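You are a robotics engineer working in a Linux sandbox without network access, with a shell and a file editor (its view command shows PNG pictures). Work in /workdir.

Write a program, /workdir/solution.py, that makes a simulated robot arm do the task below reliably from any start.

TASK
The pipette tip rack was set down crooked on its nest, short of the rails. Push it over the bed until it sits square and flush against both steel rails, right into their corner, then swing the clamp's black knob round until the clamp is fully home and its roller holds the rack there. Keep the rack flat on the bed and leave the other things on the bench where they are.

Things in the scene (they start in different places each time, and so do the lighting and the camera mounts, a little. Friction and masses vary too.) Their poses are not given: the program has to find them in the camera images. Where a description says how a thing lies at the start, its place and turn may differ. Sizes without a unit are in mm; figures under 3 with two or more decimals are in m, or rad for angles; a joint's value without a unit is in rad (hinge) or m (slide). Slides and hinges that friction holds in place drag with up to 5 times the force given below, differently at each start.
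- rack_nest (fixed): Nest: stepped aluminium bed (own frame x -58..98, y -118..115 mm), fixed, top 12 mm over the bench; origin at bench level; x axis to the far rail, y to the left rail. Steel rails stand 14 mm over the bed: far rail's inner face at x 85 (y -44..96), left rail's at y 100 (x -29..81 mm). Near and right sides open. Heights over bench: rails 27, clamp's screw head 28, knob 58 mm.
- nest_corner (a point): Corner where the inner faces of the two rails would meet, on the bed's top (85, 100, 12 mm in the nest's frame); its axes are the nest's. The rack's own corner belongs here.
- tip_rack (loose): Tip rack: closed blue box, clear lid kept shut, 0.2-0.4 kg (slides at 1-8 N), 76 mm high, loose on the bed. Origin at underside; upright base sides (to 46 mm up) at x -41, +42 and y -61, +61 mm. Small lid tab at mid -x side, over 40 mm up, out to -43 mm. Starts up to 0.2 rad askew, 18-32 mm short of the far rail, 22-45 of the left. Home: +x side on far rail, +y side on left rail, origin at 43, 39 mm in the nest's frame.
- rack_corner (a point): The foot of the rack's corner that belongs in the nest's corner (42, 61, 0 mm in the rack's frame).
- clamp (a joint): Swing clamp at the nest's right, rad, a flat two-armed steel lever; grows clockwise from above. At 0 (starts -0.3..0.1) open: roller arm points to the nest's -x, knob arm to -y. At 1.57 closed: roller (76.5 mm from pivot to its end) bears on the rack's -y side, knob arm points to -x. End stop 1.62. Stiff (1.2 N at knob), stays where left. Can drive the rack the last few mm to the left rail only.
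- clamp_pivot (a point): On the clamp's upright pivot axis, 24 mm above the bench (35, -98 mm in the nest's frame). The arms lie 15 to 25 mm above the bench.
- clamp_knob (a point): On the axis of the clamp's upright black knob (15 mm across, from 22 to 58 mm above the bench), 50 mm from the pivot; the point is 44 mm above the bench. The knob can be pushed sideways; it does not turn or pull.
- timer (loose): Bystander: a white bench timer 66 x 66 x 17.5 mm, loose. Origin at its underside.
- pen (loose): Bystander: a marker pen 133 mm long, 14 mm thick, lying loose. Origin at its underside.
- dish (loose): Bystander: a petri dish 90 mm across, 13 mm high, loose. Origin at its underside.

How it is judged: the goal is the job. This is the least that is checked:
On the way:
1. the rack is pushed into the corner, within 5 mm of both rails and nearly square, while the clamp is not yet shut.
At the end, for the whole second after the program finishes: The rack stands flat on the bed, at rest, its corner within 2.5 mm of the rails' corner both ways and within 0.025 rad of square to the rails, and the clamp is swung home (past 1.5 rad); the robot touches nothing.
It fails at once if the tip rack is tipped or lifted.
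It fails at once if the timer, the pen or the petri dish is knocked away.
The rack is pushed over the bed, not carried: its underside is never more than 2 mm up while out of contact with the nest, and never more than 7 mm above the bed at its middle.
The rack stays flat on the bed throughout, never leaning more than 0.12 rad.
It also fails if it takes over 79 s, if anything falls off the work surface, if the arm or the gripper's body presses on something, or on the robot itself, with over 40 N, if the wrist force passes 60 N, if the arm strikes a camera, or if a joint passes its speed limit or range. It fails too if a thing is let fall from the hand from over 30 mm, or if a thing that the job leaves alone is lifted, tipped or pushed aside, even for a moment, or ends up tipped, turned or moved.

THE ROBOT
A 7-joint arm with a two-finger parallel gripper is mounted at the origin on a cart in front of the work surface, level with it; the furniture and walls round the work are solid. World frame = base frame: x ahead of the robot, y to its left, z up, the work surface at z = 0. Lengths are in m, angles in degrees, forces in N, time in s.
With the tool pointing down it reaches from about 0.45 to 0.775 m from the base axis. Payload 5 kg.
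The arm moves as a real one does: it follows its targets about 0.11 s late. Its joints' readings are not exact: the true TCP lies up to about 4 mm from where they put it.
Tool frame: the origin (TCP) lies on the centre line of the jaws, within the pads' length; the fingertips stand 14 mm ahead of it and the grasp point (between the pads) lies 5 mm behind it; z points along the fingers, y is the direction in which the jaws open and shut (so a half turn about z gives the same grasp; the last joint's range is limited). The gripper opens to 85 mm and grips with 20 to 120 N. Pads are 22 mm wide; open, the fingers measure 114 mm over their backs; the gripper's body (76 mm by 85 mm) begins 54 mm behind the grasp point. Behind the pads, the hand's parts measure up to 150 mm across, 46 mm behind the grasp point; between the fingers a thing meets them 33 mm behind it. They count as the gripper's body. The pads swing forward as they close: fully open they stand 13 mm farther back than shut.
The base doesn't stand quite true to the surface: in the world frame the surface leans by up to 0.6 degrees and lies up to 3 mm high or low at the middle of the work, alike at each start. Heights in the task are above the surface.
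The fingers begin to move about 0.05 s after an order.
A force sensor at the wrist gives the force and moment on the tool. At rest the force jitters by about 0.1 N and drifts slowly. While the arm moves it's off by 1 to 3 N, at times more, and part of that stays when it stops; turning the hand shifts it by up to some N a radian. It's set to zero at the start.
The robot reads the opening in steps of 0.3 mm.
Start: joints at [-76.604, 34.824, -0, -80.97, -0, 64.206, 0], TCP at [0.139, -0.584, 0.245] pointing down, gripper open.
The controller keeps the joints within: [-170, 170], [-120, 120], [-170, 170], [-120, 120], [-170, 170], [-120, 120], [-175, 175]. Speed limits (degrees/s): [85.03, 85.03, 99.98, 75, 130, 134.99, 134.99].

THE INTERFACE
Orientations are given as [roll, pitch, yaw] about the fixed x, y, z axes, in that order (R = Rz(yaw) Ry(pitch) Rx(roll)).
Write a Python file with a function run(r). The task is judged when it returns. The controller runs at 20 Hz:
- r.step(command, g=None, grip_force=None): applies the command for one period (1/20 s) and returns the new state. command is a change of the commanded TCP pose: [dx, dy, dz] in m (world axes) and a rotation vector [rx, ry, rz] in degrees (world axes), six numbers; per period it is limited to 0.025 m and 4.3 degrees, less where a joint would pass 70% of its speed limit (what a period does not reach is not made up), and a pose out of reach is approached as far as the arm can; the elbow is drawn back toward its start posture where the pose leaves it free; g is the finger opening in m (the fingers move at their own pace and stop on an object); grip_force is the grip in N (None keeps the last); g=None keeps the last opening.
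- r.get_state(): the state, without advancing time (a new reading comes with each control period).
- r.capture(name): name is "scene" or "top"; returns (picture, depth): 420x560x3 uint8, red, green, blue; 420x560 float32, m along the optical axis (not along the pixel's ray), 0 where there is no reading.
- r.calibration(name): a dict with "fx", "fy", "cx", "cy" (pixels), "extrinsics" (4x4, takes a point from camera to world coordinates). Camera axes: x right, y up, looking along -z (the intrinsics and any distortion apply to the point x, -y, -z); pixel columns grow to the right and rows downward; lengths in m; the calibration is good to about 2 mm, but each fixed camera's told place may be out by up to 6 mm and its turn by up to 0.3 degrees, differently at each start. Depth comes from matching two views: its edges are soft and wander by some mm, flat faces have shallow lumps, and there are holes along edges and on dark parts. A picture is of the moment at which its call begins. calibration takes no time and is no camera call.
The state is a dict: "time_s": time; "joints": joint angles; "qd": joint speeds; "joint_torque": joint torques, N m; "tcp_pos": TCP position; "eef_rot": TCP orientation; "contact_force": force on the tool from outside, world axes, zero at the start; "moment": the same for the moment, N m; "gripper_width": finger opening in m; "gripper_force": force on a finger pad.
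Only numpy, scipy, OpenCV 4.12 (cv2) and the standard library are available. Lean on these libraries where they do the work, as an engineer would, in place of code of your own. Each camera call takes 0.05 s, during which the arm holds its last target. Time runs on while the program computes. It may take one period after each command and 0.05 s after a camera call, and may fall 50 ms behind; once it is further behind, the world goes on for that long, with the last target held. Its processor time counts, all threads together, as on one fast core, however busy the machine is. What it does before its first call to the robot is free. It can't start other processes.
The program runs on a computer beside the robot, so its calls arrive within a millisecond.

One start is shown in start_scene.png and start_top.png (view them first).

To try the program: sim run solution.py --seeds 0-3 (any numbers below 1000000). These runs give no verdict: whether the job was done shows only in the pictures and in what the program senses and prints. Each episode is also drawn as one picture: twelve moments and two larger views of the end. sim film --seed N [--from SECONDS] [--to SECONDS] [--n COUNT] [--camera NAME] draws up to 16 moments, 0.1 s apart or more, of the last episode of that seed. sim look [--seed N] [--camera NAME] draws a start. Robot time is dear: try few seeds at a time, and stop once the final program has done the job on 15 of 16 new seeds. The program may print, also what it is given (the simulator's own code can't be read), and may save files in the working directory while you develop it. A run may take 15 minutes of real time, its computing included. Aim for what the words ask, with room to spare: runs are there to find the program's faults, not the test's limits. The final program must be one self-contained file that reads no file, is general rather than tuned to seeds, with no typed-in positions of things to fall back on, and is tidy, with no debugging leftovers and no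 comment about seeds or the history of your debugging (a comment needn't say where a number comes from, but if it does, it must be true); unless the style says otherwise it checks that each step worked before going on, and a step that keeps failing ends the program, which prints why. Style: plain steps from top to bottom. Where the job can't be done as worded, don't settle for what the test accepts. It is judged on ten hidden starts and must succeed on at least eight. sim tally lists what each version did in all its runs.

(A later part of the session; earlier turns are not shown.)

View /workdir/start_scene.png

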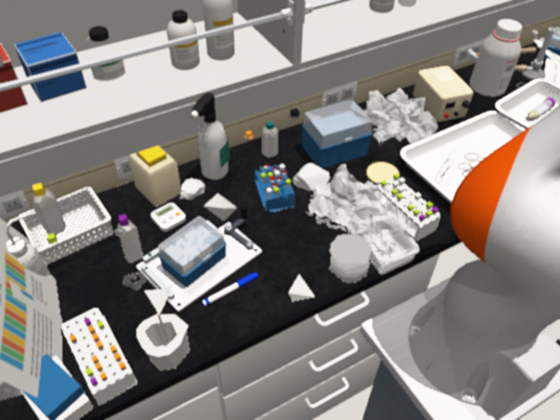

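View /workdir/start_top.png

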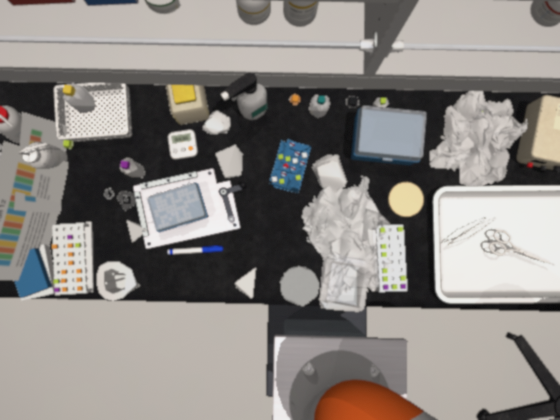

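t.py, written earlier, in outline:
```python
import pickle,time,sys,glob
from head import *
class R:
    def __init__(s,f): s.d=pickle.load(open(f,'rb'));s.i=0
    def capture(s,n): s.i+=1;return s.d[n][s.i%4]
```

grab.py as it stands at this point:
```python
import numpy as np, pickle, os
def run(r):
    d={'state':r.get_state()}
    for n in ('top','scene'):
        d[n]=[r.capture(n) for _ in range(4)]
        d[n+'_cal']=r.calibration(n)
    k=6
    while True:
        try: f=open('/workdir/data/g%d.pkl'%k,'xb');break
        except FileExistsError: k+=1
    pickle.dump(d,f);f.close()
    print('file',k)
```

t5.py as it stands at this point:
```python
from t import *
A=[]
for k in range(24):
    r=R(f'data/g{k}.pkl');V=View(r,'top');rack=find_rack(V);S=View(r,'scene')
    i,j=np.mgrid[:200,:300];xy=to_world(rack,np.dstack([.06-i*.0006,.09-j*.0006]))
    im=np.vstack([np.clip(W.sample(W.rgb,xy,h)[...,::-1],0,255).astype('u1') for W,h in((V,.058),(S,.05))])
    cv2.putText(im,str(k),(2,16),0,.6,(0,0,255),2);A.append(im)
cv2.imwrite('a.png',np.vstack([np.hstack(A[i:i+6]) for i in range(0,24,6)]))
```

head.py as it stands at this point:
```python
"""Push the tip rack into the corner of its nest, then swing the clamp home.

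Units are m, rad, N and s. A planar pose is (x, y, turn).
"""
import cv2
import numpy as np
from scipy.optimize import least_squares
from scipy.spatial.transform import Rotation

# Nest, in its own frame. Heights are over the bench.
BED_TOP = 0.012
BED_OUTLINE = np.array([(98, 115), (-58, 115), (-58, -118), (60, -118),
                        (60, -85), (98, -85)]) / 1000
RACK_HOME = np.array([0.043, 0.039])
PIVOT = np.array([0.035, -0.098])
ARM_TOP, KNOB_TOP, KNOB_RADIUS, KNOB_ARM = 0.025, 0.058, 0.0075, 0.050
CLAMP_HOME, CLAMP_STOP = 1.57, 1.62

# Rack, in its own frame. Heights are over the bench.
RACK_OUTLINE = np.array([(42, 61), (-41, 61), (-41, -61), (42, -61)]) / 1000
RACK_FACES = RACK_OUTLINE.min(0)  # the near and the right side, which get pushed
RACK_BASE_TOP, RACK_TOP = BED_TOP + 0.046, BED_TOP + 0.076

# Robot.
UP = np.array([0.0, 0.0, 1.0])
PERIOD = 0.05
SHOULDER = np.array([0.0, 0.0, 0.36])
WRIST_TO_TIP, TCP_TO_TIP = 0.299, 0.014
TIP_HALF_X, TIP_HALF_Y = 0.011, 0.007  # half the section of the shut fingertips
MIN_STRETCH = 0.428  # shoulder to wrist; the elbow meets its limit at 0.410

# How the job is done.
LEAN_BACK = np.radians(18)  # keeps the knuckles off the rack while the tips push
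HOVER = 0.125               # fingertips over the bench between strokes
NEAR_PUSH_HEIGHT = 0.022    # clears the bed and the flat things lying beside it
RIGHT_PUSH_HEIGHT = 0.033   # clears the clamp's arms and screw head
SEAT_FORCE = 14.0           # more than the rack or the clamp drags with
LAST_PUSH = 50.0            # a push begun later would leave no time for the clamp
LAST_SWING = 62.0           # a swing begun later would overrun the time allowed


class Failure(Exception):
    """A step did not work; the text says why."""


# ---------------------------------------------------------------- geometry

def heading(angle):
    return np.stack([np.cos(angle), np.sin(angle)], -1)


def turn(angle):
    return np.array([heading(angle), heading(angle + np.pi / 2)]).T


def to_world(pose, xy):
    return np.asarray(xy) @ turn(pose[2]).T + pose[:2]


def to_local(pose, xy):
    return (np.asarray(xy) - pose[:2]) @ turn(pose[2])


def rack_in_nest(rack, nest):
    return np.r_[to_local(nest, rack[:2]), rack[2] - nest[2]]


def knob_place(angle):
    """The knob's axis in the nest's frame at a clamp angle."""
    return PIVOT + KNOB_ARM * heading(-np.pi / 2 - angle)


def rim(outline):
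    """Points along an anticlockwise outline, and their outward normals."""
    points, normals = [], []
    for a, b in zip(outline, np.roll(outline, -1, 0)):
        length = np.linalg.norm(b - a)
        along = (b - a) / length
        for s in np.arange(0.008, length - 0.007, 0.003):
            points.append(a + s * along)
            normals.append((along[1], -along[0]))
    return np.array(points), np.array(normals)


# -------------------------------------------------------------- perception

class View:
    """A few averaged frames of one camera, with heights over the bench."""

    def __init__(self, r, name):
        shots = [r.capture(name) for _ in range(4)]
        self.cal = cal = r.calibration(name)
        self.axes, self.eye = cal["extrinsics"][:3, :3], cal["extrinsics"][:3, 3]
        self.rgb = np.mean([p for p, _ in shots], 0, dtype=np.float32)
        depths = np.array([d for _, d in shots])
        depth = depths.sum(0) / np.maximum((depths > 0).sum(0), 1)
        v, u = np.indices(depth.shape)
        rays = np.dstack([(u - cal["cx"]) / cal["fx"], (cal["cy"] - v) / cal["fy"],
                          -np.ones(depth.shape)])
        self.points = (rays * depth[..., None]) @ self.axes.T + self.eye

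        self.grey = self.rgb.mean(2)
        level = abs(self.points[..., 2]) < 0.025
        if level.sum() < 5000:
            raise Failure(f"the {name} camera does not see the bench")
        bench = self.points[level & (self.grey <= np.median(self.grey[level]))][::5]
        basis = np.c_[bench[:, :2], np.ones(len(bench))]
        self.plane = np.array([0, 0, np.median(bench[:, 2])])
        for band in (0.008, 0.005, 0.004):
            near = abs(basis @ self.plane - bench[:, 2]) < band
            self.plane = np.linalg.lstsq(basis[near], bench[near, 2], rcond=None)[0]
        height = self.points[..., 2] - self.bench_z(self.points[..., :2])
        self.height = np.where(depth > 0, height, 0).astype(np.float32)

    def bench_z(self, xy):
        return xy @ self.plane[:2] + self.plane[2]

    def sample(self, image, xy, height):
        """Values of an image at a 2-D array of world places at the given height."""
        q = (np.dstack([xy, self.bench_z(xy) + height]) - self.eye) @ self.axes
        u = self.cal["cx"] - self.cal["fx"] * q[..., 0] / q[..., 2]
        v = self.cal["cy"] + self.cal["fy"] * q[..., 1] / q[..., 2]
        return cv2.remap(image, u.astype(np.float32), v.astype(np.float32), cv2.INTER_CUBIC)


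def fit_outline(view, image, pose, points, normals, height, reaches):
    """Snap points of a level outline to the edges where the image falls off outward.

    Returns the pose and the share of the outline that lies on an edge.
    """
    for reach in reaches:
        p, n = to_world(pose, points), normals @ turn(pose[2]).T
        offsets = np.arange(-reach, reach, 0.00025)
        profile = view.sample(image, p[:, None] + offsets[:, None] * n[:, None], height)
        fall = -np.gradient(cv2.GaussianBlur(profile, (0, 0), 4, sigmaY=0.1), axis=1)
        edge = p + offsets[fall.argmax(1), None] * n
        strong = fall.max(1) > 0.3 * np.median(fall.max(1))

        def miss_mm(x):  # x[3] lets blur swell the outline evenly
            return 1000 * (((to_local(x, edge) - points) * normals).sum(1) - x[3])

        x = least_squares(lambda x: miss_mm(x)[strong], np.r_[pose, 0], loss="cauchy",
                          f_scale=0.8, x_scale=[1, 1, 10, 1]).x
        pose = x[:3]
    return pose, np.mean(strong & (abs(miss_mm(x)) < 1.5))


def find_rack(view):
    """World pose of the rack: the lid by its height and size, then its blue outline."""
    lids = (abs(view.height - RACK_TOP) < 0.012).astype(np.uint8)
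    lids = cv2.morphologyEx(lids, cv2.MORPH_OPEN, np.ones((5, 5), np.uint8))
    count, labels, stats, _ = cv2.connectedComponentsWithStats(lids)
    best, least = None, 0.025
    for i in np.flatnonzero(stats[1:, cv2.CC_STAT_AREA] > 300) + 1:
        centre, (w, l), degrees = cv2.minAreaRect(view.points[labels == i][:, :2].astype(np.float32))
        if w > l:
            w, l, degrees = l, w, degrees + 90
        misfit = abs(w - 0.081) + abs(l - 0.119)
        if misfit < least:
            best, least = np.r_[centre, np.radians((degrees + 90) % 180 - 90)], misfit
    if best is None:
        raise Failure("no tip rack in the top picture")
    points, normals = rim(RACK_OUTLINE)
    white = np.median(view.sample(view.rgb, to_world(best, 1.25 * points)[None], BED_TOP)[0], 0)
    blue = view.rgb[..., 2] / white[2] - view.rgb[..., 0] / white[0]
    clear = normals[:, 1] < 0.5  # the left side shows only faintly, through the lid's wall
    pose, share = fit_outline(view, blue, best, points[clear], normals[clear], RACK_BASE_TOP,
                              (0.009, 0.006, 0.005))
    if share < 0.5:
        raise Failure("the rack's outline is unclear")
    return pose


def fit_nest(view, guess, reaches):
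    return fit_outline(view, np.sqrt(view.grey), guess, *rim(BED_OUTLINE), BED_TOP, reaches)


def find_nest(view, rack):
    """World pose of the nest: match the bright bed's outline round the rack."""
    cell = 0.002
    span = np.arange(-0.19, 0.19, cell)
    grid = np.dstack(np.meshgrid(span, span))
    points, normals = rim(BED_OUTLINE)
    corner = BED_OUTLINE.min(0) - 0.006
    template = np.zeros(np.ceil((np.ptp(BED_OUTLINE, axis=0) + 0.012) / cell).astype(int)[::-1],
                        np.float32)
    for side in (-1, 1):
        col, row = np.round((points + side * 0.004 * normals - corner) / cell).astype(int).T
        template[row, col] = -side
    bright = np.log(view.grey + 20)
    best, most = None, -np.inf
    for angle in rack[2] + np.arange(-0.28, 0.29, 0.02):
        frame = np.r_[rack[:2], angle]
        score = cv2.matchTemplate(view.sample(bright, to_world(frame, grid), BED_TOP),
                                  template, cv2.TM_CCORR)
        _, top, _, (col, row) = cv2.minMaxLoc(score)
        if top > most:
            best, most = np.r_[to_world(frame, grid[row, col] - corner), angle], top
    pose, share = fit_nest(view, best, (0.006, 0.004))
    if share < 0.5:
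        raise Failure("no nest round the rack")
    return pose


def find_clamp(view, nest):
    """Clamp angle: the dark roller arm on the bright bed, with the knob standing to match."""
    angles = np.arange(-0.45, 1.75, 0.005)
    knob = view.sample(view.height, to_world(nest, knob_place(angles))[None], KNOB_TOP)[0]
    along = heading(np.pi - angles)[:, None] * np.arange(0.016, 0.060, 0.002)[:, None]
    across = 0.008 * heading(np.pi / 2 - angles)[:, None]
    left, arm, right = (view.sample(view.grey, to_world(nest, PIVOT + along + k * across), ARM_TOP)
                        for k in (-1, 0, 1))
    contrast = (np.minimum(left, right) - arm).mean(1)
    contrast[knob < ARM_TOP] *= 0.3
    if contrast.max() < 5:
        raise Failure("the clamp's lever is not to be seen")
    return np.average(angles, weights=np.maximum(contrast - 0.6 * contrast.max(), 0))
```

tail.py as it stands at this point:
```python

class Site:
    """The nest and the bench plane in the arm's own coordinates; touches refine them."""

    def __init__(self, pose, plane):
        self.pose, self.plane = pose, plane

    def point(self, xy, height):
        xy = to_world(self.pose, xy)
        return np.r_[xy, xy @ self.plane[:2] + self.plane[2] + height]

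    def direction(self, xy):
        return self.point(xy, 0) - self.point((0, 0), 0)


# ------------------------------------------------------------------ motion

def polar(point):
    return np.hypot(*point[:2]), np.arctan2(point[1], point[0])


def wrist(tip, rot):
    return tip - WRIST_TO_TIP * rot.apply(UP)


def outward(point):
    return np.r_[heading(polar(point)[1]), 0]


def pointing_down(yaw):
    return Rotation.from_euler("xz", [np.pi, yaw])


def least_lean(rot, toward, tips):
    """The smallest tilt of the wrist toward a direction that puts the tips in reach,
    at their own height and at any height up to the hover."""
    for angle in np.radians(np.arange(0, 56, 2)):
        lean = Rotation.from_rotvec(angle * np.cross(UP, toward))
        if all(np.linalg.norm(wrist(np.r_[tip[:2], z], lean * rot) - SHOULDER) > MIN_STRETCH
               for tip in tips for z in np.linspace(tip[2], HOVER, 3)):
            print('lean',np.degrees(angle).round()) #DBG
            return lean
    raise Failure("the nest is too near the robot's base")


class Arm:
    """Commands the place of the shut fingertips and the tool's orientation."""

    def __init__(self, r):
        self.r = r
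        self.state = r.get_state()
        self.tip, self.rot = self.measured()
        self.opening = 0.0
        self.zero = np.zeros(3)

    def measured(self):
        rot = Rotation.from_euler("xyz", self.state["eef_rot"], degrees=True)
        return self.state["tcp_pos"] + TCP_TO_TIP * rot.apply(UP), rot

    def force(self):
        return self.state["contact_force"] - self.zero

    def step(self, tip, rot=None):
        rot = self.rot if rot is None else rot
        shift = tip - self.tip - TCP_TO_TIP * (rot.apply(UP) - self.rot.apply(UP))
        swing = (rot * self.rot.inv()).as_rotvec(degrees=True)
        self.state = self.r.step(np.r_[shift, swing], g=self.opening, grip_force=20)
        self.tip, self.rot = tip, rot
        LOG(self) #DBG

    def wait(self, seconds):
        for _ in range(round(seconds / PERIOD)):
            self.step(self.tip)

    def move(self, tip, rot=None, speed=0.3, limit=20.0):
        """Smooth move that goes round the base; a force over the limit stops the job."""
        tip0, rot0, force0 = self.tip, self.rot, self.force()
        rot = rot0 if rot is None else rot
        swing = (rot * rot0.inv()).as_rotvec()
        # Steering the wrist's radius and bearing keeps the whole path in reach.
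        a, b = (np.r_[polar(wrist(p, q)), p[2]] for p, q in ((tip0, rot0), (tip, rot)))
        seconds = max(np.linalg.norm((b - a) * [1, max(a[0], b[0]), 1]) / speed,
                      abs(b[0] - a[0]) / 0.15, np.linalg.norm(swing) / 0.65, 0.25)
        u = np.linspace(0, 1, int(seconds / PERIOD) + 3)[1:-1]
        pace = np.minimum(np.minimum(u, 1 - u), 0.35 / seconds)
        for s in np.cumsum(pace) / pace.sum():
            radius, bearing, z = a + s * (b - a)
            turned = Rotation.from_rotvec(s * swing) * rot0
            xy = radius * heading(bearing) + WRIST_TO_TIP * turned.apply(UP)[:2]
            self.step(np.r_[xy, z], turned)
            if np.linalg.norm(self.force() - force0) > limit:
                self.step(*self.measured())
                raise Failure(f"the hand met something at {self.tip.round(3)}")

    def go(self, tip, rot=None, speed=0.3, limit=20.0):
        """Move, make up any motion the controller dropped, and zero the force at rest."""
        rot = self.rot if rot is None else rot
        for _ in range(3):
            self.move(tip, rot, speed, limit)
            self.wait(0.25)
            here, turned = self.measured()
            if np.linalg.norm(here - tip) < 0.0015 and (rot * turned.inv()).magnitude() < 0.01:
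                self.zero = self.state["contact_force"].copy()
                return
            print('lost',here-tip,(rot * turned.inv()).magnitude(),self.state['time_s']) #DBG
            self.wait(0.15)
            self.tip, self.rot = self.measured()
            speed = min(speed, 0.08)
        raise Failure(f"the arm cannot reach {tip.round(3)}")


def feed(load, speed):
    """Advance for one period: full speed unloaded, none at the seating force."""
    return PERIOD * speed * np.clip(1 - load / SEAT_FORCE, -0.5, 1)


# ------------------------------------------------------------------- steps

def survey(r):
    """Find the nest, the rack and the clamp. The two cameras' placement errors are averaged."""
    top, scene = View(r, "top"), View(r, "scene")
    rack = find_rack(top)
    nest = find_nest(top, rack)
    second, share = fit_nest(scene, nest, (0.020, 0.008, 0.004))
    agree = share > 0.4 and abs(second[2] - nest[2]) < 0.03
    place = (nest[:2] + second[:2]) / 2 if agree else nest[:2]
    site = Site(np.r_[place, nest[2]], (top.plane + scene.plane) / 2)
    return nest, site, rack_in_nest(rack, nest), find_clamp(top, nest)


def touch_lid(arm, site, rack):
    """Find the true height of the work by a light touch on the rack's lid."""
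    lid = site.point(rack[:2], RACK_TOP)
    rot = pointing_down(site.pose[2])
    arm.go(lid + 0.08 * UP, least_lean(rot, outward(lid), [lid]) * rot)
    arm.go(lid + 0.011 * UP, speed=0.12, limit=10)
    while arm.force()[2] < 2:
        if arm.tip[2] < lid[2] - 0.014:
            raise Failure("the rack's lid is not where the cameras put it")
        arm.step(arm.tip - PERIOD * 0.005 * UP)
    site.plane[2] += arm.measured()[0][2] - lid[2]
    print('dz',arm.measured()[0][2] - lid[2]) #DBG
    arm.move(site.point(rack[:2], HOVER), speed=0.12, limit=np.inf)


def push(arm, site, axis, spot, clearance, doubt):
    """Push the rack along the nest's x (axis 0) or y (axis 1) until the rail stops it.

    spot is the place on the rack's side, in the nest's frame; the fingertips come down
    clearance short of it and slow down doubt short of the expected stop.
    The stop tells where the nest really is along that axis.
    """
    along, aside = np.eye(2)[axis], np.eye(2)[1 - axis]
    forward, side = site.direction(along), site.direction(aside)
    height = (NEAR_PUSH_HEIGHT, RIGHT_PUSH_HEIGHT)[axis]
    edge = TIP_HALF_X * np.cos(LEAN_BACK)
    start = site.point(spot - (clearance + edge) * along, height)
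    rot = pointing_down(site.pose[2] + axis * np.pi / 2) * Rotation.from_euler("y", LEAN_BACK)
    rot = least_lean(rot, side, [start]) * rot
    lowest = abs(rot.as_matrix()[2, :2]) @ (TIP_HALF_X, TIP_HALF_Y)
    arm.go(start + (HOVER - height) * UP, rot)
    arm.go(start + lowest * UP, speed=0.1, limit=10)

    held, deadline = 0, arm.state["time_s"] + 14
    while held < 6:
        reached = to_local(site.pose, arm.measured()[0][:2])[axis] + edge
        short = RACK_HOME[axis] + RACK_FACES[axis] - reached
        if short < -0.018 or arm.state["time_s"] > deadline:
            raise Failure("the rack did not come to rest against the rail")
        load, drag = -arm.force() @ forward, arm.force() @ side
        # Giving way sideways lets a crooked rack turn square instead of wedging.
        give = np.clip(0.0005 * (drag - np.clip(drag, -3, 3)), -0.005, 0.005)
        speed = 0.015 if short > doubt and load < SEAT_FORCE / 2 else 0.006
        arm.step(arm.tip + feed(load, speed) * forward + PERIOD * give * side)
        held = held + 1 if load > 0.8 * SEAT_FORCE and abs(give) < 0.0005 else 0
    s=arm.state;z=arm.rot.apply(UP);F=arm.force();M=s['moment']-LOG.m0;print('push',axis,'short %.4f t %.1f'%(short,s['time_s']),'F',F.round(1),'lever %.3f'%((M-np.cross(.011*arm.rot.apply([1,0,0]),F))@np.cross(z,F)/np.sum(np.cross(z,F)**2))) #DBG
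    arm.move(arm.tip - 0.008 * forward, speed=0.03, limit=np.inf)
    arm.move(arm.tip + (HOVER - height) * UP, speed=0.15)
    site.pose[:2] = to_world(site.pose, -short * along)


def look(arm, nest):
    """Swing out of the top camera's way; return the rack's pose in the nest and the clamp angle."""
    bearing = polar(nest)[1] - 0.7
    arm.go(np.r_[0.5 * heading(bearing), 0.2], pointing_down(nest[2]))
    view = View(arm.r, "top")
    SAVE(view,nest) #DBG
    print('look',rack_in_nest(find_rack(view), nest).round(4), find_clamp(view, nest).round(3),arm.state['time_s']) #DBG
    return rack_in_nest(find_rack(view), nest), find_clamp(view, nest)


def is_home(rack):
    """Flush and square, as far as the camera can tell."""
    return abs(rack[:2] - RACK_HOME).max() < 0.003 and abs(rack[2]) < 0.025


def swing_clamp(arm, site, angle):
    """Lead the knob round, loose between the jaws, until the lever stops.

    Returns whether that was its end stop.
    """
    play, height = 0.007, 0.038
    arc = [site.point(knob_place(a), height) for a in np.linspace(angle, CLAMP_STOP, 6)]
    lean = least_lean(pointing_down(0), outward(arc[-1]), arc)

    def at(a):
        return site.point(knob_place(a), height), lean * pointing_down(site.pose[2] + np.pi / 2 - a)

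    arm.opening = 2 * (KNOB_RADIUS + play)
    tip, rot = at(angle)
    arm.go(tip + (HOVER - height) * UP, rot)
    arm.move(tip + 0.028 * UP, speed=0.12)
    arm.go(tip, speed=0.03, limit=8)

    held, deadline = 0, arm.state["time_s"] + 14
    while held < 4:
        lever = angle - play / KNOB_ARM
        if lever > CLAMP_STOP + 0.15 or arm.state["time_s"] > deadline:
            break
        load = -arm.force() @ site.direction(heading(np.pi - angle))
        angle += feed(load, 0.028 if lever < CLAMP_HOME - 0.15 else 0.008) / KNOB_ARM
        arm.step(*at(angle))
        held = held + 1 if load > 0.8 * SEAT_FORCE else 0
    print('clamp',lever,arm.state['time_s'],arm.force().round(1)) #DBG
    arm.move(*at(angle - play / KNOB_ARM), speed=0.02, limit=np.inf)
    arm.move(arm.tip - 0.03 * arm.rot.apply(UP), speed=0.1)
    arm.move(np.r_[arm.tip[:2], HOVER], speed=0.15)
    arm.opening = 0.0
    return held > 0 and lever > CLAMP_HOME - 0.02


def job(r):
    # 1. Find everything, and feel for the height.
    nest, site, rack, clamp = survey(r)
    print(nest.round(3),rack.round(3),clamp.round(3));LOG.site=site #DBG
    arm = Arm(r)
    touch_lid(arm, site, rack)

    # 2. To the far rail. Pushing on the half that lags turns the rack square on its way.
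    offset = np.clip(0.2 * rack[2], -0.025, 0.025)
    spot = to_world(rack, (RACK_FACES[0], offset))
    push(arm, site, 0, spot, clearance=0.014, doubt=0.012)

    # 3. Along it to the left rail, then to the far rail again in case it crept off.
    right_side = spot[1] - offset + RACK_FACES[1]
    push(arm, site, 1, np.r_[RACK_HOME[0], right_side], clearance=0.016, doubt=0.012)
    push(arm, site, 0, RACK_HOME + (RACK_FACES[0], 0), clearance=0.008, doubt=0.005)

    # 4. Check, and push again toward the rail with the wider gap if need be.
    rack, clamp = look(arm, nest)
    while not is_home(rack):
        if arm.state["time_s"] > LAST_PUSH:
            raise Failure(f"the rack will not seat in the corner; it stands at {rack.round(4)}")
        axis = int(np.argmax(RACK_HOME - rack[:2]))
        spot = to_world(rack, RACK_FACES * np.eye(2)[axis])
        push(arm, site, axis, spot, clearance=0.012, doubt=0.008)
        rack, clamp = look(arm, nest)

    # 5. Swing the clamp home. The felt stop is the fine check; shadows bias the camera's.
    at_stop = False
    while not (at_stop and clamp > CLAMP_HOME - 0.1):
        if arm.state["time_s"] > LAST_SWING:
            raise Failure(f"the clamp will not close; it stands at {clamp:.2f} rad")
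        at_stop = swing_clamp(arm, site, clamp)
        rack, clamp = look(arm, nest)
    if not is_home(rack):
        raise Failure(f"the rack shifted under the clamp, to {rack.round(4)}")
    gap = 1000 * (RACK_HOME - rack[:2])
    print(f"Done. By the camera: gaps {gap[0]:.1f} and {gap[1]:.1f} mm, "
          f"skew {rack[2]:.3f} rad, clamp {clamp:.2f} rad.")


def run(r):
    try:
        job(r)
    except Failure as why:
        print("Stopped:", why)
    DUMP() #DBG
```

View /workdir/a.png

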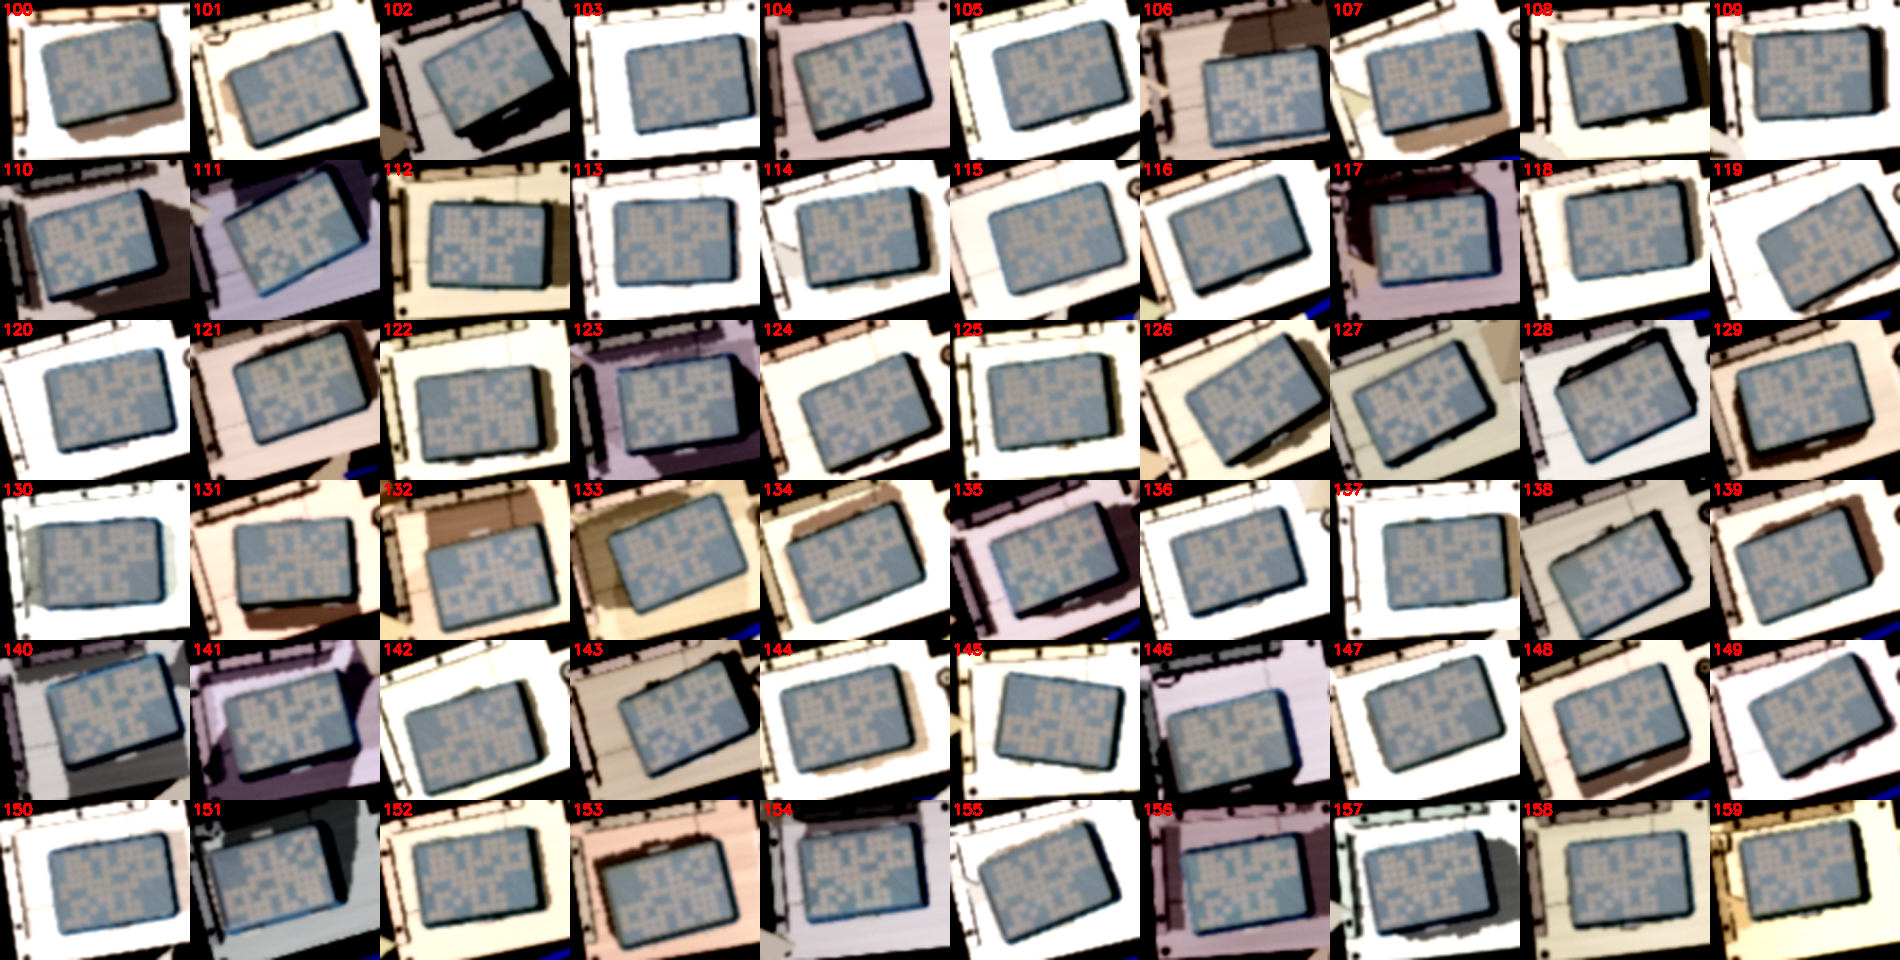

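```bash
cd /workdir; cat > probe_tail.py <<'E'

def job(r):
    nest, site, rack, clamp = survey(r);LOG.site=site
    arm = Arm(r)
    touch_lid(arm, site, rack)
    offset = np.clip(0.2 * rack[2], -0.025, 0.025)
    spot = to_world(rack, (RACK_FACES[0], offset))
    push(arm, site, 0, spot, clearance=0.014, doubt=0.012)
    rot=arm.rot;fw=site.direction((1,0));y0=spot[1]-offset
    arm.go(site.point((-.018,y0),HOVER),rot)
    for dy in (0,.032):
      for h in (.02,.036,.044,.050,.056,.064,.072):
        e=rot.apply([.011,0,0])
        arm.go(site.point((-.005,y0+dy),BED_TOP+h)-e,rot,speed=.1,limit=8)
        while -arm.force()@fw<1.0 and to_local(site.pose,(arm.tip+e)[:2])[0]<.012: arm.step(arm.tip+.0002*fw)
        print('probe',dy,h,(1e3*to_local(site.pose,(arm.measured()[0]+e)[:2])[0]-43).round(1),arm.force().round(1))
        arm.move(site.point((-.005,y0+dy),BED_TOP+h)-e,limit=99)
E
cat head.py tail.py probe_tail.py dbg.py > probe.py; sim run probe.py --seeds 3,18
```

```text
seed 3: ran (57.73 s, 0.13 s of it while the program computed)
  peaks (forces smoothed over 0.04 s; joint_speed as a share of its limit): {'wrist_N': 17.65, 'joint_speed': 0.53}
  printed:
    lean 0.0
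    dz 0.0007902620598283228
    lean 0.0
    push 0 short -0.0023 t 16.3 F [-14.7  -0.4   9.7] lever 0.220
    probe 0 0.02 -41.5 [-1.8  0.   0.5]
    probe 0 0.036 -41.3 [-1.5 -0.1  0.3]
    probe 0 0.044 -42.3 [-2.4 -0.6  1.4]
    probe 0 0.05 -42.2 [-1.8 -0.5  0.5]
    probe 0 0.056 -41.7 [-2.5 -0.4  1. ]
    probe 0 0.064 -41.0 [-1.3 -0.4  0.4]
    probe 0 0.072 -39.3 [-3.9 -0.7  2.4]
    probe 0.032 0.02 -41.2 [-1.4 -0.1  0.7]
    probe 0.032 0.036 -41.1 [-2.5 -0.4  0.7]
    probe 0.032 0.044 -41.8 [-2.  -0.4  0.5]
    probe 0.032 0.05 -41.7 [-1.8 -0.1  0.3]
    probe 0.032 0.056 -41.2 [-1.1 -0.3  0.3]
    probe 0.032 0.064 -40.5 [-2.4 -0.7  0.8]
    probe 0.032 0.072 -39.2 [-3.7 -0.7  1.8]
    joints [ -77.   28.  -13. -116.  -15.    9.    0.] [ 61.  46.  16. -81.  -0.  64.  51.]
    /workdir/data/log_429_376.pkl
seed 18: ran (56.83 s, 0.18 s of it while the program computed)
  peaks (forces smoothed over 0.04 s; joint_speed as a share of its limit): {'wrist_N': 18.4, 'joint_speed': 0.56}
  printed:
    lean 0.0
    dz 0.004621250193945076
    lean 2.0
    push 0 short -0.0031 t 14.6 F [-14.4  -1.4   9.8] lever 0.216
    probe 0 0.02 -41.4 [-1.3 -0.2  0.1]
    probe 0 0.036 -41.2 [-2.2 -0.2  0.4]
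    probe 0 0.044 -41.8 [-1.1 -0.2  0.4]
    probe 0 0.05 -41.4 [-2.3  0.1  0.4]
    probe 0 0.056 -41.0 [-1.3  0.   0.1]
    probe 0 0.064 -40.5 [-1.2  0.2  0.1]
    probe 0 0.072 -39.2 [-1.9 -0.2  0.1]
    probe 0.032 0.02 -41.3 [-2.   0.   0.1]
    probe 0.032 0.036 -41.2 [-1.  -0.2 -0.2]
    probe 0.032 0.044 -41.7 [-1.7 -0.2  0.4]
    probe 0.032 0.05 -41.5 [-1.  -0.1  0.2]
    probe 0.032 0.056 -40.9 [-2.  -0.2  0.6]
    probe 0.032 0.064 -40.3 [-2.  -0.   0.3]
    probe 0.032 0.072 -39.1 [-2.4  0.1  0.3]
    joints [ -77.   28.  -16. -116.  -21.   14.    0.] [ 63.  45.  15. -81.   0.  64.  67.]
    /workdir/data/log_421_350.pkl
seed 3 drawn, picture: /workdir/pics/film_36_3.png
seed 18 drawn, picture: /workdir/pics/film_36_18.png
2 run
```

```bash
cd /workdir; cat > grab.py <<'E'
import numpy as np, pickle, os
def run(r):
    d={'state':r.get_state()}
    for n in ('top','scene'):
        d[n]=[r.capture(n) for _ in range(4)]
        d[n+'_cal']=r.calibration(n)
    k=24
    while True:
        try: f=open('/workdir/data/g%d.pkl'%k,'xb');break
        except FileExistsError: k+=1
    pickle.dump(d,f);f.close()
    print('file',k)
E
sim run grab.py --seeds 101,122,131,132,138,142,145,151,153,106,146,115,116,127,141,108 | grep -E "seed|file" | paste - -
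cat > t6.py <<'E'
from t import *
A=[]
for k in range(40):
    r=R(f'data/g{k}.pkl');V=View(r,'top');rack=find_rack(V);S=View(r,'scene');nest=find_nest(V,rack);c=find_clamp(V,nest)
    n2,sh=fit_nest(S,nest,(.02,.008,.004));rel=rack_in_nest(rack,nest);rs=np.r_[to_world(n2,rel[:2]),rack[2]]
    h,y=np.mgrid[.075:.02:-.0005,.07:-.07:-.0005]
    im=S.sample(S.rgb,to_world(rs,np.dstack([0*y-.044,y])),h)
    b=(im[...,2]-im[...,0])/(im[...,2]+im[...,0]+20)
    band=b[(h[:,0]>.040)&(h[:,0]<.066)].mean(0);Y=y[0]
    tab=band[abs(abs(Y)-.032)<.008].mean()-band[abs(Y)<.008].mean()
    g=np.dstack(np.mgrid[-.033:-.008:.002,-.053:-.033:.002])
    bl=(V.rgb[...,2]-V.rgb[...,0])/(V.rgb[...,2]+V.rgb[...,0]+20)
    pat=V.sample(bl,to_world(rack,g),.066).mean()-V.sample(bl,to_world(rack,-g),.066).mean()
    G=np.dstack(np.mgrid[-.0625:-.11:-.0005,-.04:.07:.001]);gg=V.sample(V.rgb.max(2),to_world(nest,G),.007)
    hit=np.flatnonzero((gg>120).sum(1)>3)
    print(k,nest,'%.3f'%np.hypot(*to_world(nest,(.008,.015))),(1e3*(RACK_HOME-rel[:2])).round(),'%.2f %.2f sh %.2f'%(rel[2],c,sh),'tab %.3f pat %.3f'%(tab,pat),'pen',G[hit[0],0,0].round(4) if len(hit) else None)
    o=np.clip(im[...,::-1]*1.3,0,255).astype('u1').copy();cv2.putText(o,str(k),(2,16),0,.6,(0,0,255),2)
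    A.append(np.vstack([o,cv2.applyColorMap(np.clip(b*400+60,0,255).astype('u1'),cv2.COLORMAP_TURBO)]))
A+=[0*A[0]]*2
cv2.imwrite('a.png',np.vstack([np.hstack(A[i:i+7]) for i in range(0,42,7)]))
E
python3 t6.py
```

View /workdir/a.png

```text
seed 101: ran (1.7 s)	    file 26
seed 122: ran (1.7 s)	    file 27
seed 131: ran (1.7 s)	    file 24
seed 132: ran (1.7 s)	    file 25
seed 138: ran (1.7 s)	    file 28
seed 142: ran (1.7 s)	    file 31
seed 145: ran (1.7 s)	    file 29
seed 151: ran (1.7 s)	    file 30
seed 153: ran (1.7 s)	    file 32
seed 106: ran (1.7 s)	    file 34
seed 146: ran (1.7 s)	    file 33
seed 115: ran (1.7 s)	    file 35
seed 116: ran (1.7 s)	    file 36
seed 127: ran (1.7 s)	    file 37
seed 141: ran (1.7 s)	    file 39
seed 108: ran (1.7 s)	    file 38
0 [0.339 0.277 0.362] 0.451 [28. 35.] -0.04 -0.05 sh 0.77 tab 0.184 pat 0.032 pen -0.0625
1 [0.365 0.245 0.375] 0.451 [19. 29.] 0.08 -0.15 sh 0.66 tab 0.102 pat 0.009 pen -0.0625
2 [0.35  0.409 0.078] 0.555 [24. 29.] -0.18 -0.26 sh 0.61 tab 0.114 pat 0.022 pen -0.0695
3 [0.427 0.373 0.24 ] 0.581 [31. 36.] -0.13 -0.02 sh 0.64 tab 0.113 pat 0.022 pen -0.0775
4 [0.354 0.385 0.121] 0.538 [17. 20.] 0.04 -0.29 sh 0.55 tab 0.142 pat 0.030 pen -0.073
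5 [0.404 0.323 0.071] 0.533 [36. 14.] -0.02 0.04 sh 0.75 tab 0.099 pat 0.027 pen -0.0665
6 [0.429 0.409 0.302] 0.607 [38. 28.] 0.18 -0.26 sh 0.63 tab 0.136 pat 0.027 pen -0.0745
7 [0.41  0.378 0.195] 0.572 [32. 29.] 0.19 -0.23 sh 0.61 tab 0.102 pat 0.030 pen -0.074
8 [0.365 0.381 0.309] 0.542 [20. 35.] -0.05 -0.27 sh 0.60 tab 0.094 pat 0.025 pen -0.083
9 [0.405 0.347 0.126] 0.548 [28. 24.] 0.13 0.02 sh 0.73 tab 0.095 pat 0.018 pen -0.0715
10 [0.369 0.417 0.06 ] 0.573 [30. 25.] -0.15 0.03 sh 0.61 tab 0.086 pat 0.030 pen -0.0825
11 [0.389 0.355 0.085] 0.542 [29. 27.] 0.12 0.05 sh 0.71 tab 0.082 pat 0.045 pen -0.073
12 [0.482 0.352 0.257] 0.610 [20. 35.] 0.12 -0.03 sh 0.67 tab 0.127 pat 0.028 pen -0.086
13 [0.365 0.33  0.146] 0.507 [21. 33.] -0.01 -0.16 sh 0.72 tab 0.147 pat 0.016 pen -0.079
14 [0.352 0.353 0.336] 0.512 [23. 32.] 0.09 -0.12 sh 0.68 tab 0.120 pat 0.040 pen -0.0735
15 [0.372 0.427 0.17 ] 0.581 [25. 34.] 0.07 -0.05 sh 0.58 tab -0.136 pat -0.025 pen -0.0815
16 [0.399 0.374 0.302] 0.561 [26. 29.] -0.17 -0.01 sh 0.60 tab 0.119 pat 0.023 pen -0.073
17 [0.368 0.386 0.17 ] 0.549 [26. 40.] 0.05 -0.02 sh 0.60 tab 0.114 pat 0.025 pen -0.072
18 [0.421 0.353 0.075] 0.565 [22. 47.] -0.07 -0.13 sh 0.70 tab -0.078 pat -0.001 pen -0.071
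19 [0.464 0.367 0.069] 0.607 [29. 29.] 0.02 -0.18 sh 0.68 tab 0.095 pat 0.023 pen -0.0795
20 [0.353 0.371 0.053] 0.528 [34. 42.] 0.25 -0.05 sh 0.58 tab 0.157 pat 0.022 pen -0.0855
21 [0.37  0.28  0.204] 0.478 [28. 23.] -0.14 -0.14 sh 0.74 tab 0.104 pat 0.019 pen -0.0755
22 [0.345 0.358 0.082] 0.513 [23. 25.] -0.12 -0.03 sh 0.68 tab 0.096 pat 0.028 pen -0.081
23 [0.394 0.416 0.327] 0.587 [25. 27.] 0.04 -0.17 sh 0.62 tab 0.089 pat 0.026 pen -0.0815
24 [0.426 0.351 0.316] 0.565 [34. 38.] -0.22 -0.06 sh 0.72 tab -0.116 pat -0.025 pen -0.083
25 [0.459 0.378 0.217] 0.608 [47. 35.] 0.05 0.02 sh 0.66 tab -0.108 pat -0.021 pen -0.0785
26 [0.405 0.423 0.245] 0.600 [38. 35.] 0.14 0.08 sh 0.63 tab -0.157 pat -0.022 pen -0.0875
27 [0.404 0.334 0.141] 0.539 [39. 26.] -0.06 -0.12 sh 0.77 tab -0.137 pat -0.023 pen -0.076
28 [0.399 0.348 0.348] 0.542 [42. 31.] 0.13 -0.23 sh 0.68 tab -0.176 pat -0.003 pen -0.082
29 [0.38  0.369 0.09 ] 0.546 [26. 34.] -0.20 -0.20 sh 0.69 tab -0.135 pat -0.026 pen -0.084
30 [0.4   0.419 0.279] 0.594 [25. 19.] -0.02 -0.19 sh 0.62 tab -0.101 pat -0.020 pen -0.0795
31 [0.388 0.308 0.35 ] 0.508 [41. 24.] -0.05 0.06 sh 0.75 tab -0.155 pat -0.020 pen -0.0845
32 [0.415 0.321 0.174] 0.539 [40. 27.] 0.08 0.05 sh 0.76 tab -0.153 pat -0.010 pen -0.082
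33 [0.398 0.432 0.164] 0.603 [47. 21.] 0.05 -0.21 sh 0.59 tab 0.034 pat 0.021 pen -0.0785
34 [0.392 0.377 0.199] 0.559 [49. 51.] -0.05 -0.19 sh 0.61 tab 0.118 pat 0.029 pen -0.0825
35 [0.364 0.217 0.32 ] 0.435 [32. 41.] -0.04 -0.19 sh 0.67 tab 0.099 pat 0.024 pen -0.0625
36 [0.458 0.386 0.356] 0.612 [25. 31.] 0.02 -0.17 sh 0.62 tab 0.131 pat 0.029 pen -0.069
37 [0.494 0.355 0.344] 0.621 [29. 32.] 0.13 -0.19 sh 0.57 tab 0.136 pat 0.027 pen -0.0805
38 [0.356 0.423 0.089] 0.569 [19. 36.] 0.13 -0.09 sh 0.58 tab 0.124 pat 0.023 pen -0.0755
39 [0.462 0.35  0.183] 0.593 [32. 31.] 0.08 -0.05 sh 0.71 tab 0.083 pat 0.031 pen -0.075
```

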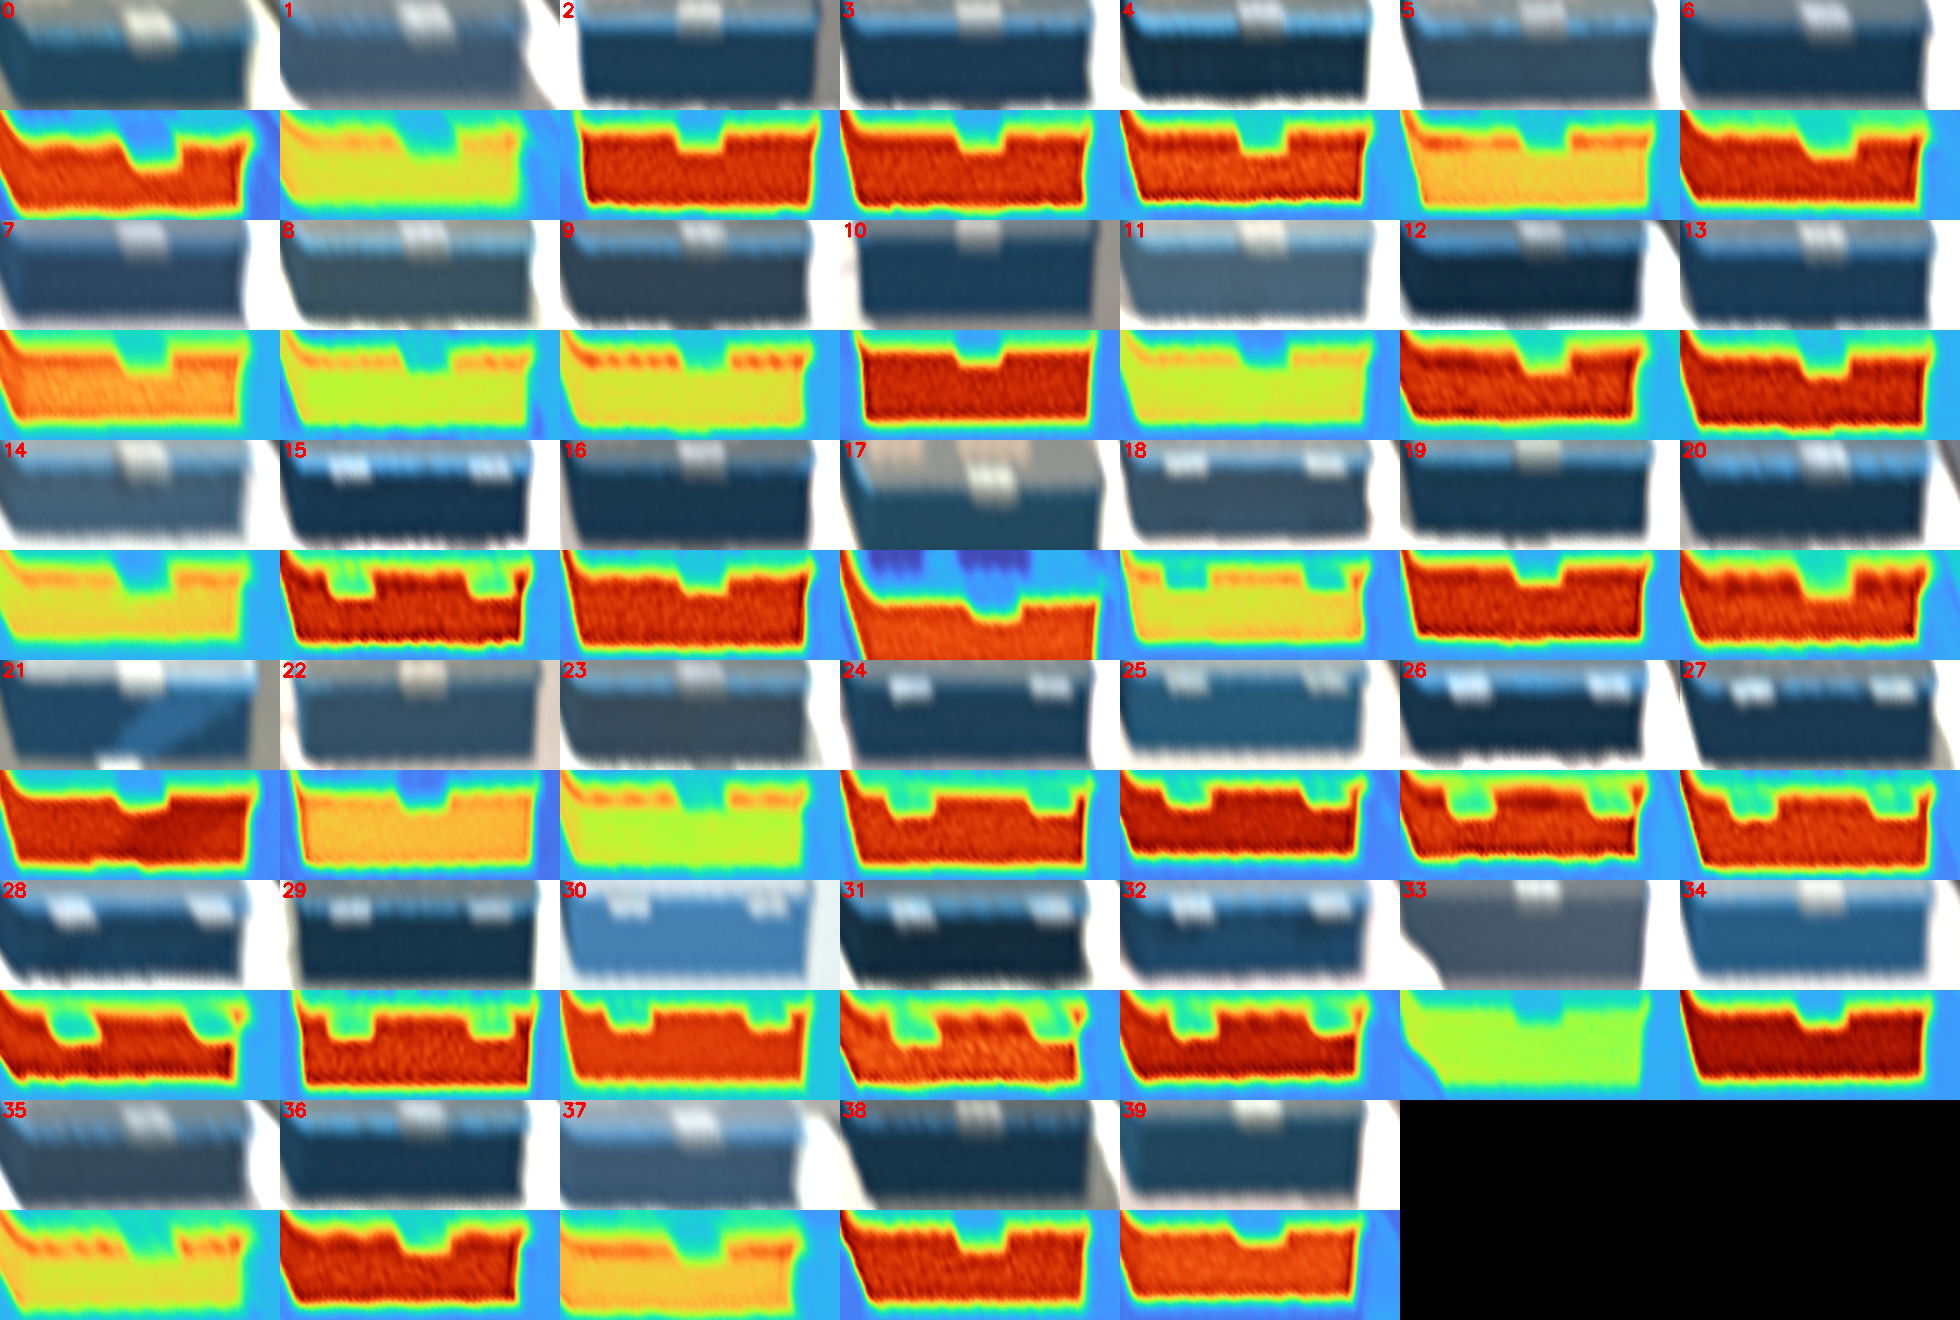

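```bash
cd /workdir; python3 - <<'E'
s=open('head.py').read()
s=s.replace('''then swing the clamp home.

''','''then swing the clamp home.

The cameras find things roughly; the rails and the clamp's end stop are found by feel.
A rack that stands back to front is first swivelled round on the bed.
''')
s=s.replace('''RACK_BASE_TOP, RACK_TOP =''','''HINGE_Y = 0.035  # two hinges on the far side; the tab is in the middle of the near side
RACK_BASE_TOP, RACK_TOP =''')
s=s.replace('''MIN_STRETCH =''','''FULL_OPENING, PAD_RETREAT = 0.085, 0.013  # open pads stand farther back than shut ones
MIN_STRETCH =''')
s=s.replace('''SEAT_FORCE =''','''SWIVEL_AT = (0.008, 0.015)  # in the nest: the rack's corners clear the rails and the clamp
SEAT_FORCE =''',1)
s=s.rstrip('\n')+'''


def shows_hinges(view, rack):
    """Whether the near side's blue rim is broken by the two hinges, not by the tab."""
    height, y = np.mgrid[0.044:0.072:0.001, -0.045:0.045:0.001]
    side = np.dstack([np.full_like(y, RACK_FACES[0] - 0.003), y])
    red, _, blue = view.sample(view.rgb, to_world(rack, side), height).transpose(2, 0, 1)
    blueness = (blue - red) / (blue + red + 20)
    return blueness[abs(y) < 0.008].mean() > blueness[abs(abs(y) - HINGE_Y) < 0.008].mean() + 0.015


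class Cameras:
    """Finds the nest once. Each reading gives the rack's pose in the nest,
    whether it is back to front, and the clamp's angle."""

    def __init__(self, r):
        self.r = r
        top, scene = View(r, "top"), View(r, "scene")
        self.nest = find_nest(top, find_rack(top))
        self.scene_nest, share = fit_nest(scene, self.nest, (0.020, 0.008, 0.004))
        if share < 0.4 or abs(self.scene_nest[2] - self.nest[2]) > 0.03:
            self.scene_nest = self.nest
        # Averaging the two cameras evens out the errors in their mounts.
        self.mean_nest = np.r_[(self.nest[:2] + self.scene_nest[:2]) / 2, self.nest[2]]
        self.mean_plane = (top.plane + scene.plane) / 2
        self.read(top, scene)

    def read(self, top, scene):
        rack = find_rack(top)
        self.rack = np.r_[to_local(self.nest, rack[:2]), rack[2] - self.nest[2]]
        self.reversed = shows_hinges(scene, np.r_[to_world(self.scene_nest, self.rack[:2]), rack[2]])
        self.clamp = find_clamp(top, self.nest)
        print('read',self.rack.round(4),self.reversed,self.clamp.round(3),self.r.get_state()['time_s']);SAVE(top,self.nest) #DBG

    def rack_is_home(self):
        """Flush and square, as far as the camera can tell."""
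        return abs(self.rack[:2] - RACK_HOME).max() < 0.0035 and abs(self.rack[2]) < 0.025

'''
a=s.index('def rack_in_nest');b=s.index('def knob_place');s=s[:a]+s[b:]
open('head.py','w').write(s)

open('tail.py','w').write('''
# ------------------------------------------------------------------ motion

class Site:
    """The nest and the bench plane in the arm's own coordinates; touches refine them."""

    def __init__(self, pose, plane):
        self.pose, self.plane = pose.copy(), plane.copy()

    def point(self, xy, height):
        xy = to_world(self.pose, xy)
        return np.r_[xy, xy @ self.plane[:2] + self.plane[2] + height]

    def direction(self, xy):
        return self.point(xy, 0) - self.point((0, 0), 0)

    def down(self, yaw):
        """The tool square to the bed, its x axis at this angle from the nest's."""
        slope = Rotation.from_rotvec([self.plane[1], -self.plane[0], 0])
        return slope * Rotation.from_euler("xz", [np.pi, self.pose[2] + yaw])


'''+(lambda t:t[t.index('def polar'):t.index('# ------------------------------------------------------------------- steps')])(old:=open('tail.py').read()).replace('''def pointing_down(yaw):
    return Rotation.from_euler("xz", [np.pi, yaw])


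''','').replace('''def feed(''','''def give_way(force, slack):
    """Motion for one period that relieves the part of a force beyond the slack."""
    return PERIOD * np.clip(0.0005 * (force - np.clip(force, -slack, slack)), -0.005, 0.005)


def feed(''')
+'''# ------------------------------------------------------------------- steps

'''+old[old.index('def touch_lid'):old.index('def look')].replace('pointing_down(site.pose[2])','site.down(0)').replace('pointing_down(site.pose[2] + axis * np.pi / 2)','site.down(axis * np.pi / 2)').replace("np.clip(0.0005 * (drag - np.clip(drag, -3, 3)), -0.005, 0.005)","give_way(drag, 3)").replace("PERIOD * give * side","give * side").replace("abs(give) < 0.0005","abs(drag) < 4")
+'''def swivel_rack(arm, site):
    """Pinch the seated rack by the top of its lid and slide it through a half turn."""
    height = RACK_TOP - 0.011 - PAD_RETREAT
    lid, pivot = site.point(RACK_HOME, height), site.point(SWIVEL_AT, height)
    across = site.direction((1, 0))
    if np.linalg.norm(wrist(pivot, site.down(0)) - SHOULDER) < MIN_STRETCH - 0.01:
        raise Failure("the rack is back to front and too near the robot's base to turn")

    # The jaws clear the lid by 2 mm a side; its sloping edge guides them in.
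    arm.opening = FULL_OPENING
    arm.go(lid + 0.04 * UP, site.down(np.pi / 2))
    arm.go(lid + 0.014 * UP, speed=0.1, limit=8)
    while arm.tip[2] > lid[2]:
        if arm.force()[2] > 8:
            raise Failure("the jaws will not go over the rack's lid")
        arm.step(arm.tip - PERIOD * 0.012 * UP + give_way(arm.force() @ across, 1) * across)
    print('down',arm.force().round(1),arm.tip-lid) #DBG
    arm.opening = FULL_OPENING - 0.015
    arm.wait(0.5)
    print('grip',arm.state['gripper_width'],arm.force().round(1),arm.state['time_s']) #DBG
    if arm.state["gripper_width"] < FULL_OPENING - 0.01:
        raise Failure("the jaws missed the rack's lid")

    arm.move(pivot, speed=0.05, limit=25)
    arm.move(pivot, site.down(0), limit=25)
    arm.move(pivot, site.down(-np.pi / 2), limit=25)
    arm.move(site.point(RACK_HOME - 0.004, height), speed=0.05, limit=25)
    arm.opening = FULL_OPENING
    arm.wait(0.4)
    arm.move(np.r_[arm.tip[:2], HOVER], speed=0.1)
    arm.opening = 0.0


'''+old[old.index('def swing_clamp'):old.index('def job')].replace("pointing_down(0)","site.down(0)").replace("pointing_down(site.pose[2] + np.pi / 2 - a)","site.down(np.pi / 2 - a)")
+'''def look(arm, site, cameras):
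    """Swing out of the cameras' way and take a new reading."""
    bearing = polar(site.pose)[1] - 0.7
    yaw = polar(arm.rot.apply([1, 0, 0]))[1] - site.pose[2]
    arm.go(np.r_[0.5 * heading(bearing), 0.2], site.down(yaw))
    cameras.read(View(arm.r, "top"), View(arm.r, "scene"))


def job(r):
    # 1. Find everything, and feel for the height.
    seen = Cameras(r)
    site = Site(seen.mean_nest, seen.mean_plane)
    LOG.site=site #DBG
    arm = Arm(r)
    touch_lid(arm, site, seen.rack)

    # 2. To the far rail. Pushing on the half that lags turns the rack square on its way.
    offset = np.clip(0.2 * seen.rack[2], -0.025, 0.025)
    spot = to_world(seen.rack, (RACK_FACES[0], offset))
    push(arm, site, 0, spot, clearance=0.014, doubt=0.012)

    # 3. Along it to the left rail.
    right_side = spot[1] - offset + RACK_FACES[1]
    push(arm, site, 1, np.r_[RACK_HOME[0], right_side], clearance=0.016, doubt=0.012)

    # 4. Seat it: against both rails after a half turn, else only the far one, which it may have left.
    if seen.reversed:
        swivel_rack(arm, site)
        push(arm, site, 0, RACK_HOME + (RACK_FACES[0], 0) - 0.004, clearance=0.008, doubt=0.005)
        push(arm, site, 1, RACK_HOME + (0, RACK_FACES[1] - 0.004), clearance=0.008, doubt=0.005)
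    else:
        push(arm, site, 0, RACK_HOME + (RACK_FACES[0], 0), clearance=0.008, doubt=0.005)

    # 5. Check, and push again toward the rail with the wider gap if need be.
    look(arm, site, seen)
    if seen.reversed:
        raise Failure("the rack still stands back to front")
    while not seen.rack_is_home():
        if arm.state["time_s"] > LAST_PUSH:
            raise Failure(f"the rack will not seat in the corner; it is at {seen.rack.round(4)}")
        axis = int(np.argmax(RACK_HOME - seen.rack[:2]))
        spot = to_world(seen.rack, RACK_FACES * np.eye(2)[axis])
        push(arm, site, axis, spot, clearance=0.012, doubt=0.008)
        look(arm, site, seen)

    # 6. Swing the clamp home. The felt stop is the fine check; shadows bias the camera's.
    at_stop = False
    while not (at_stop and seen.clamp > CLAMP_HOME - 0.1):
        if arm.state["time_s"] > LAST_SWING:
            raise Failure(f"no time is left to close the clamp; it is at {seen.clamp:.2f} rad")
        at_stop = swing_clamp(arm, site, seen.clamp)
        look(arm, site, seen)
    if not seen.rack_is_home():
        raise Failure(f"the rack shifted under the clamp, to {seen.rack.round(4)}")
    gap = 1000 * (RACK_HOME - seen.rack[:2])
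    print(f"Done. By the camera: gaps {gap[0]:.1f} and {gap[1]:.1f} mm, "
          f"skew {seen.rack[2]:.3f} rad, clamp {seen.clamp:.2f} rad.")


'''+old[old.index('def run'):]) if False else None
E
git status 2>/dev/null | head -1; wc -l tail.py head.py
```

```text
  278 tail.py
  256 head.py
  534 total
```

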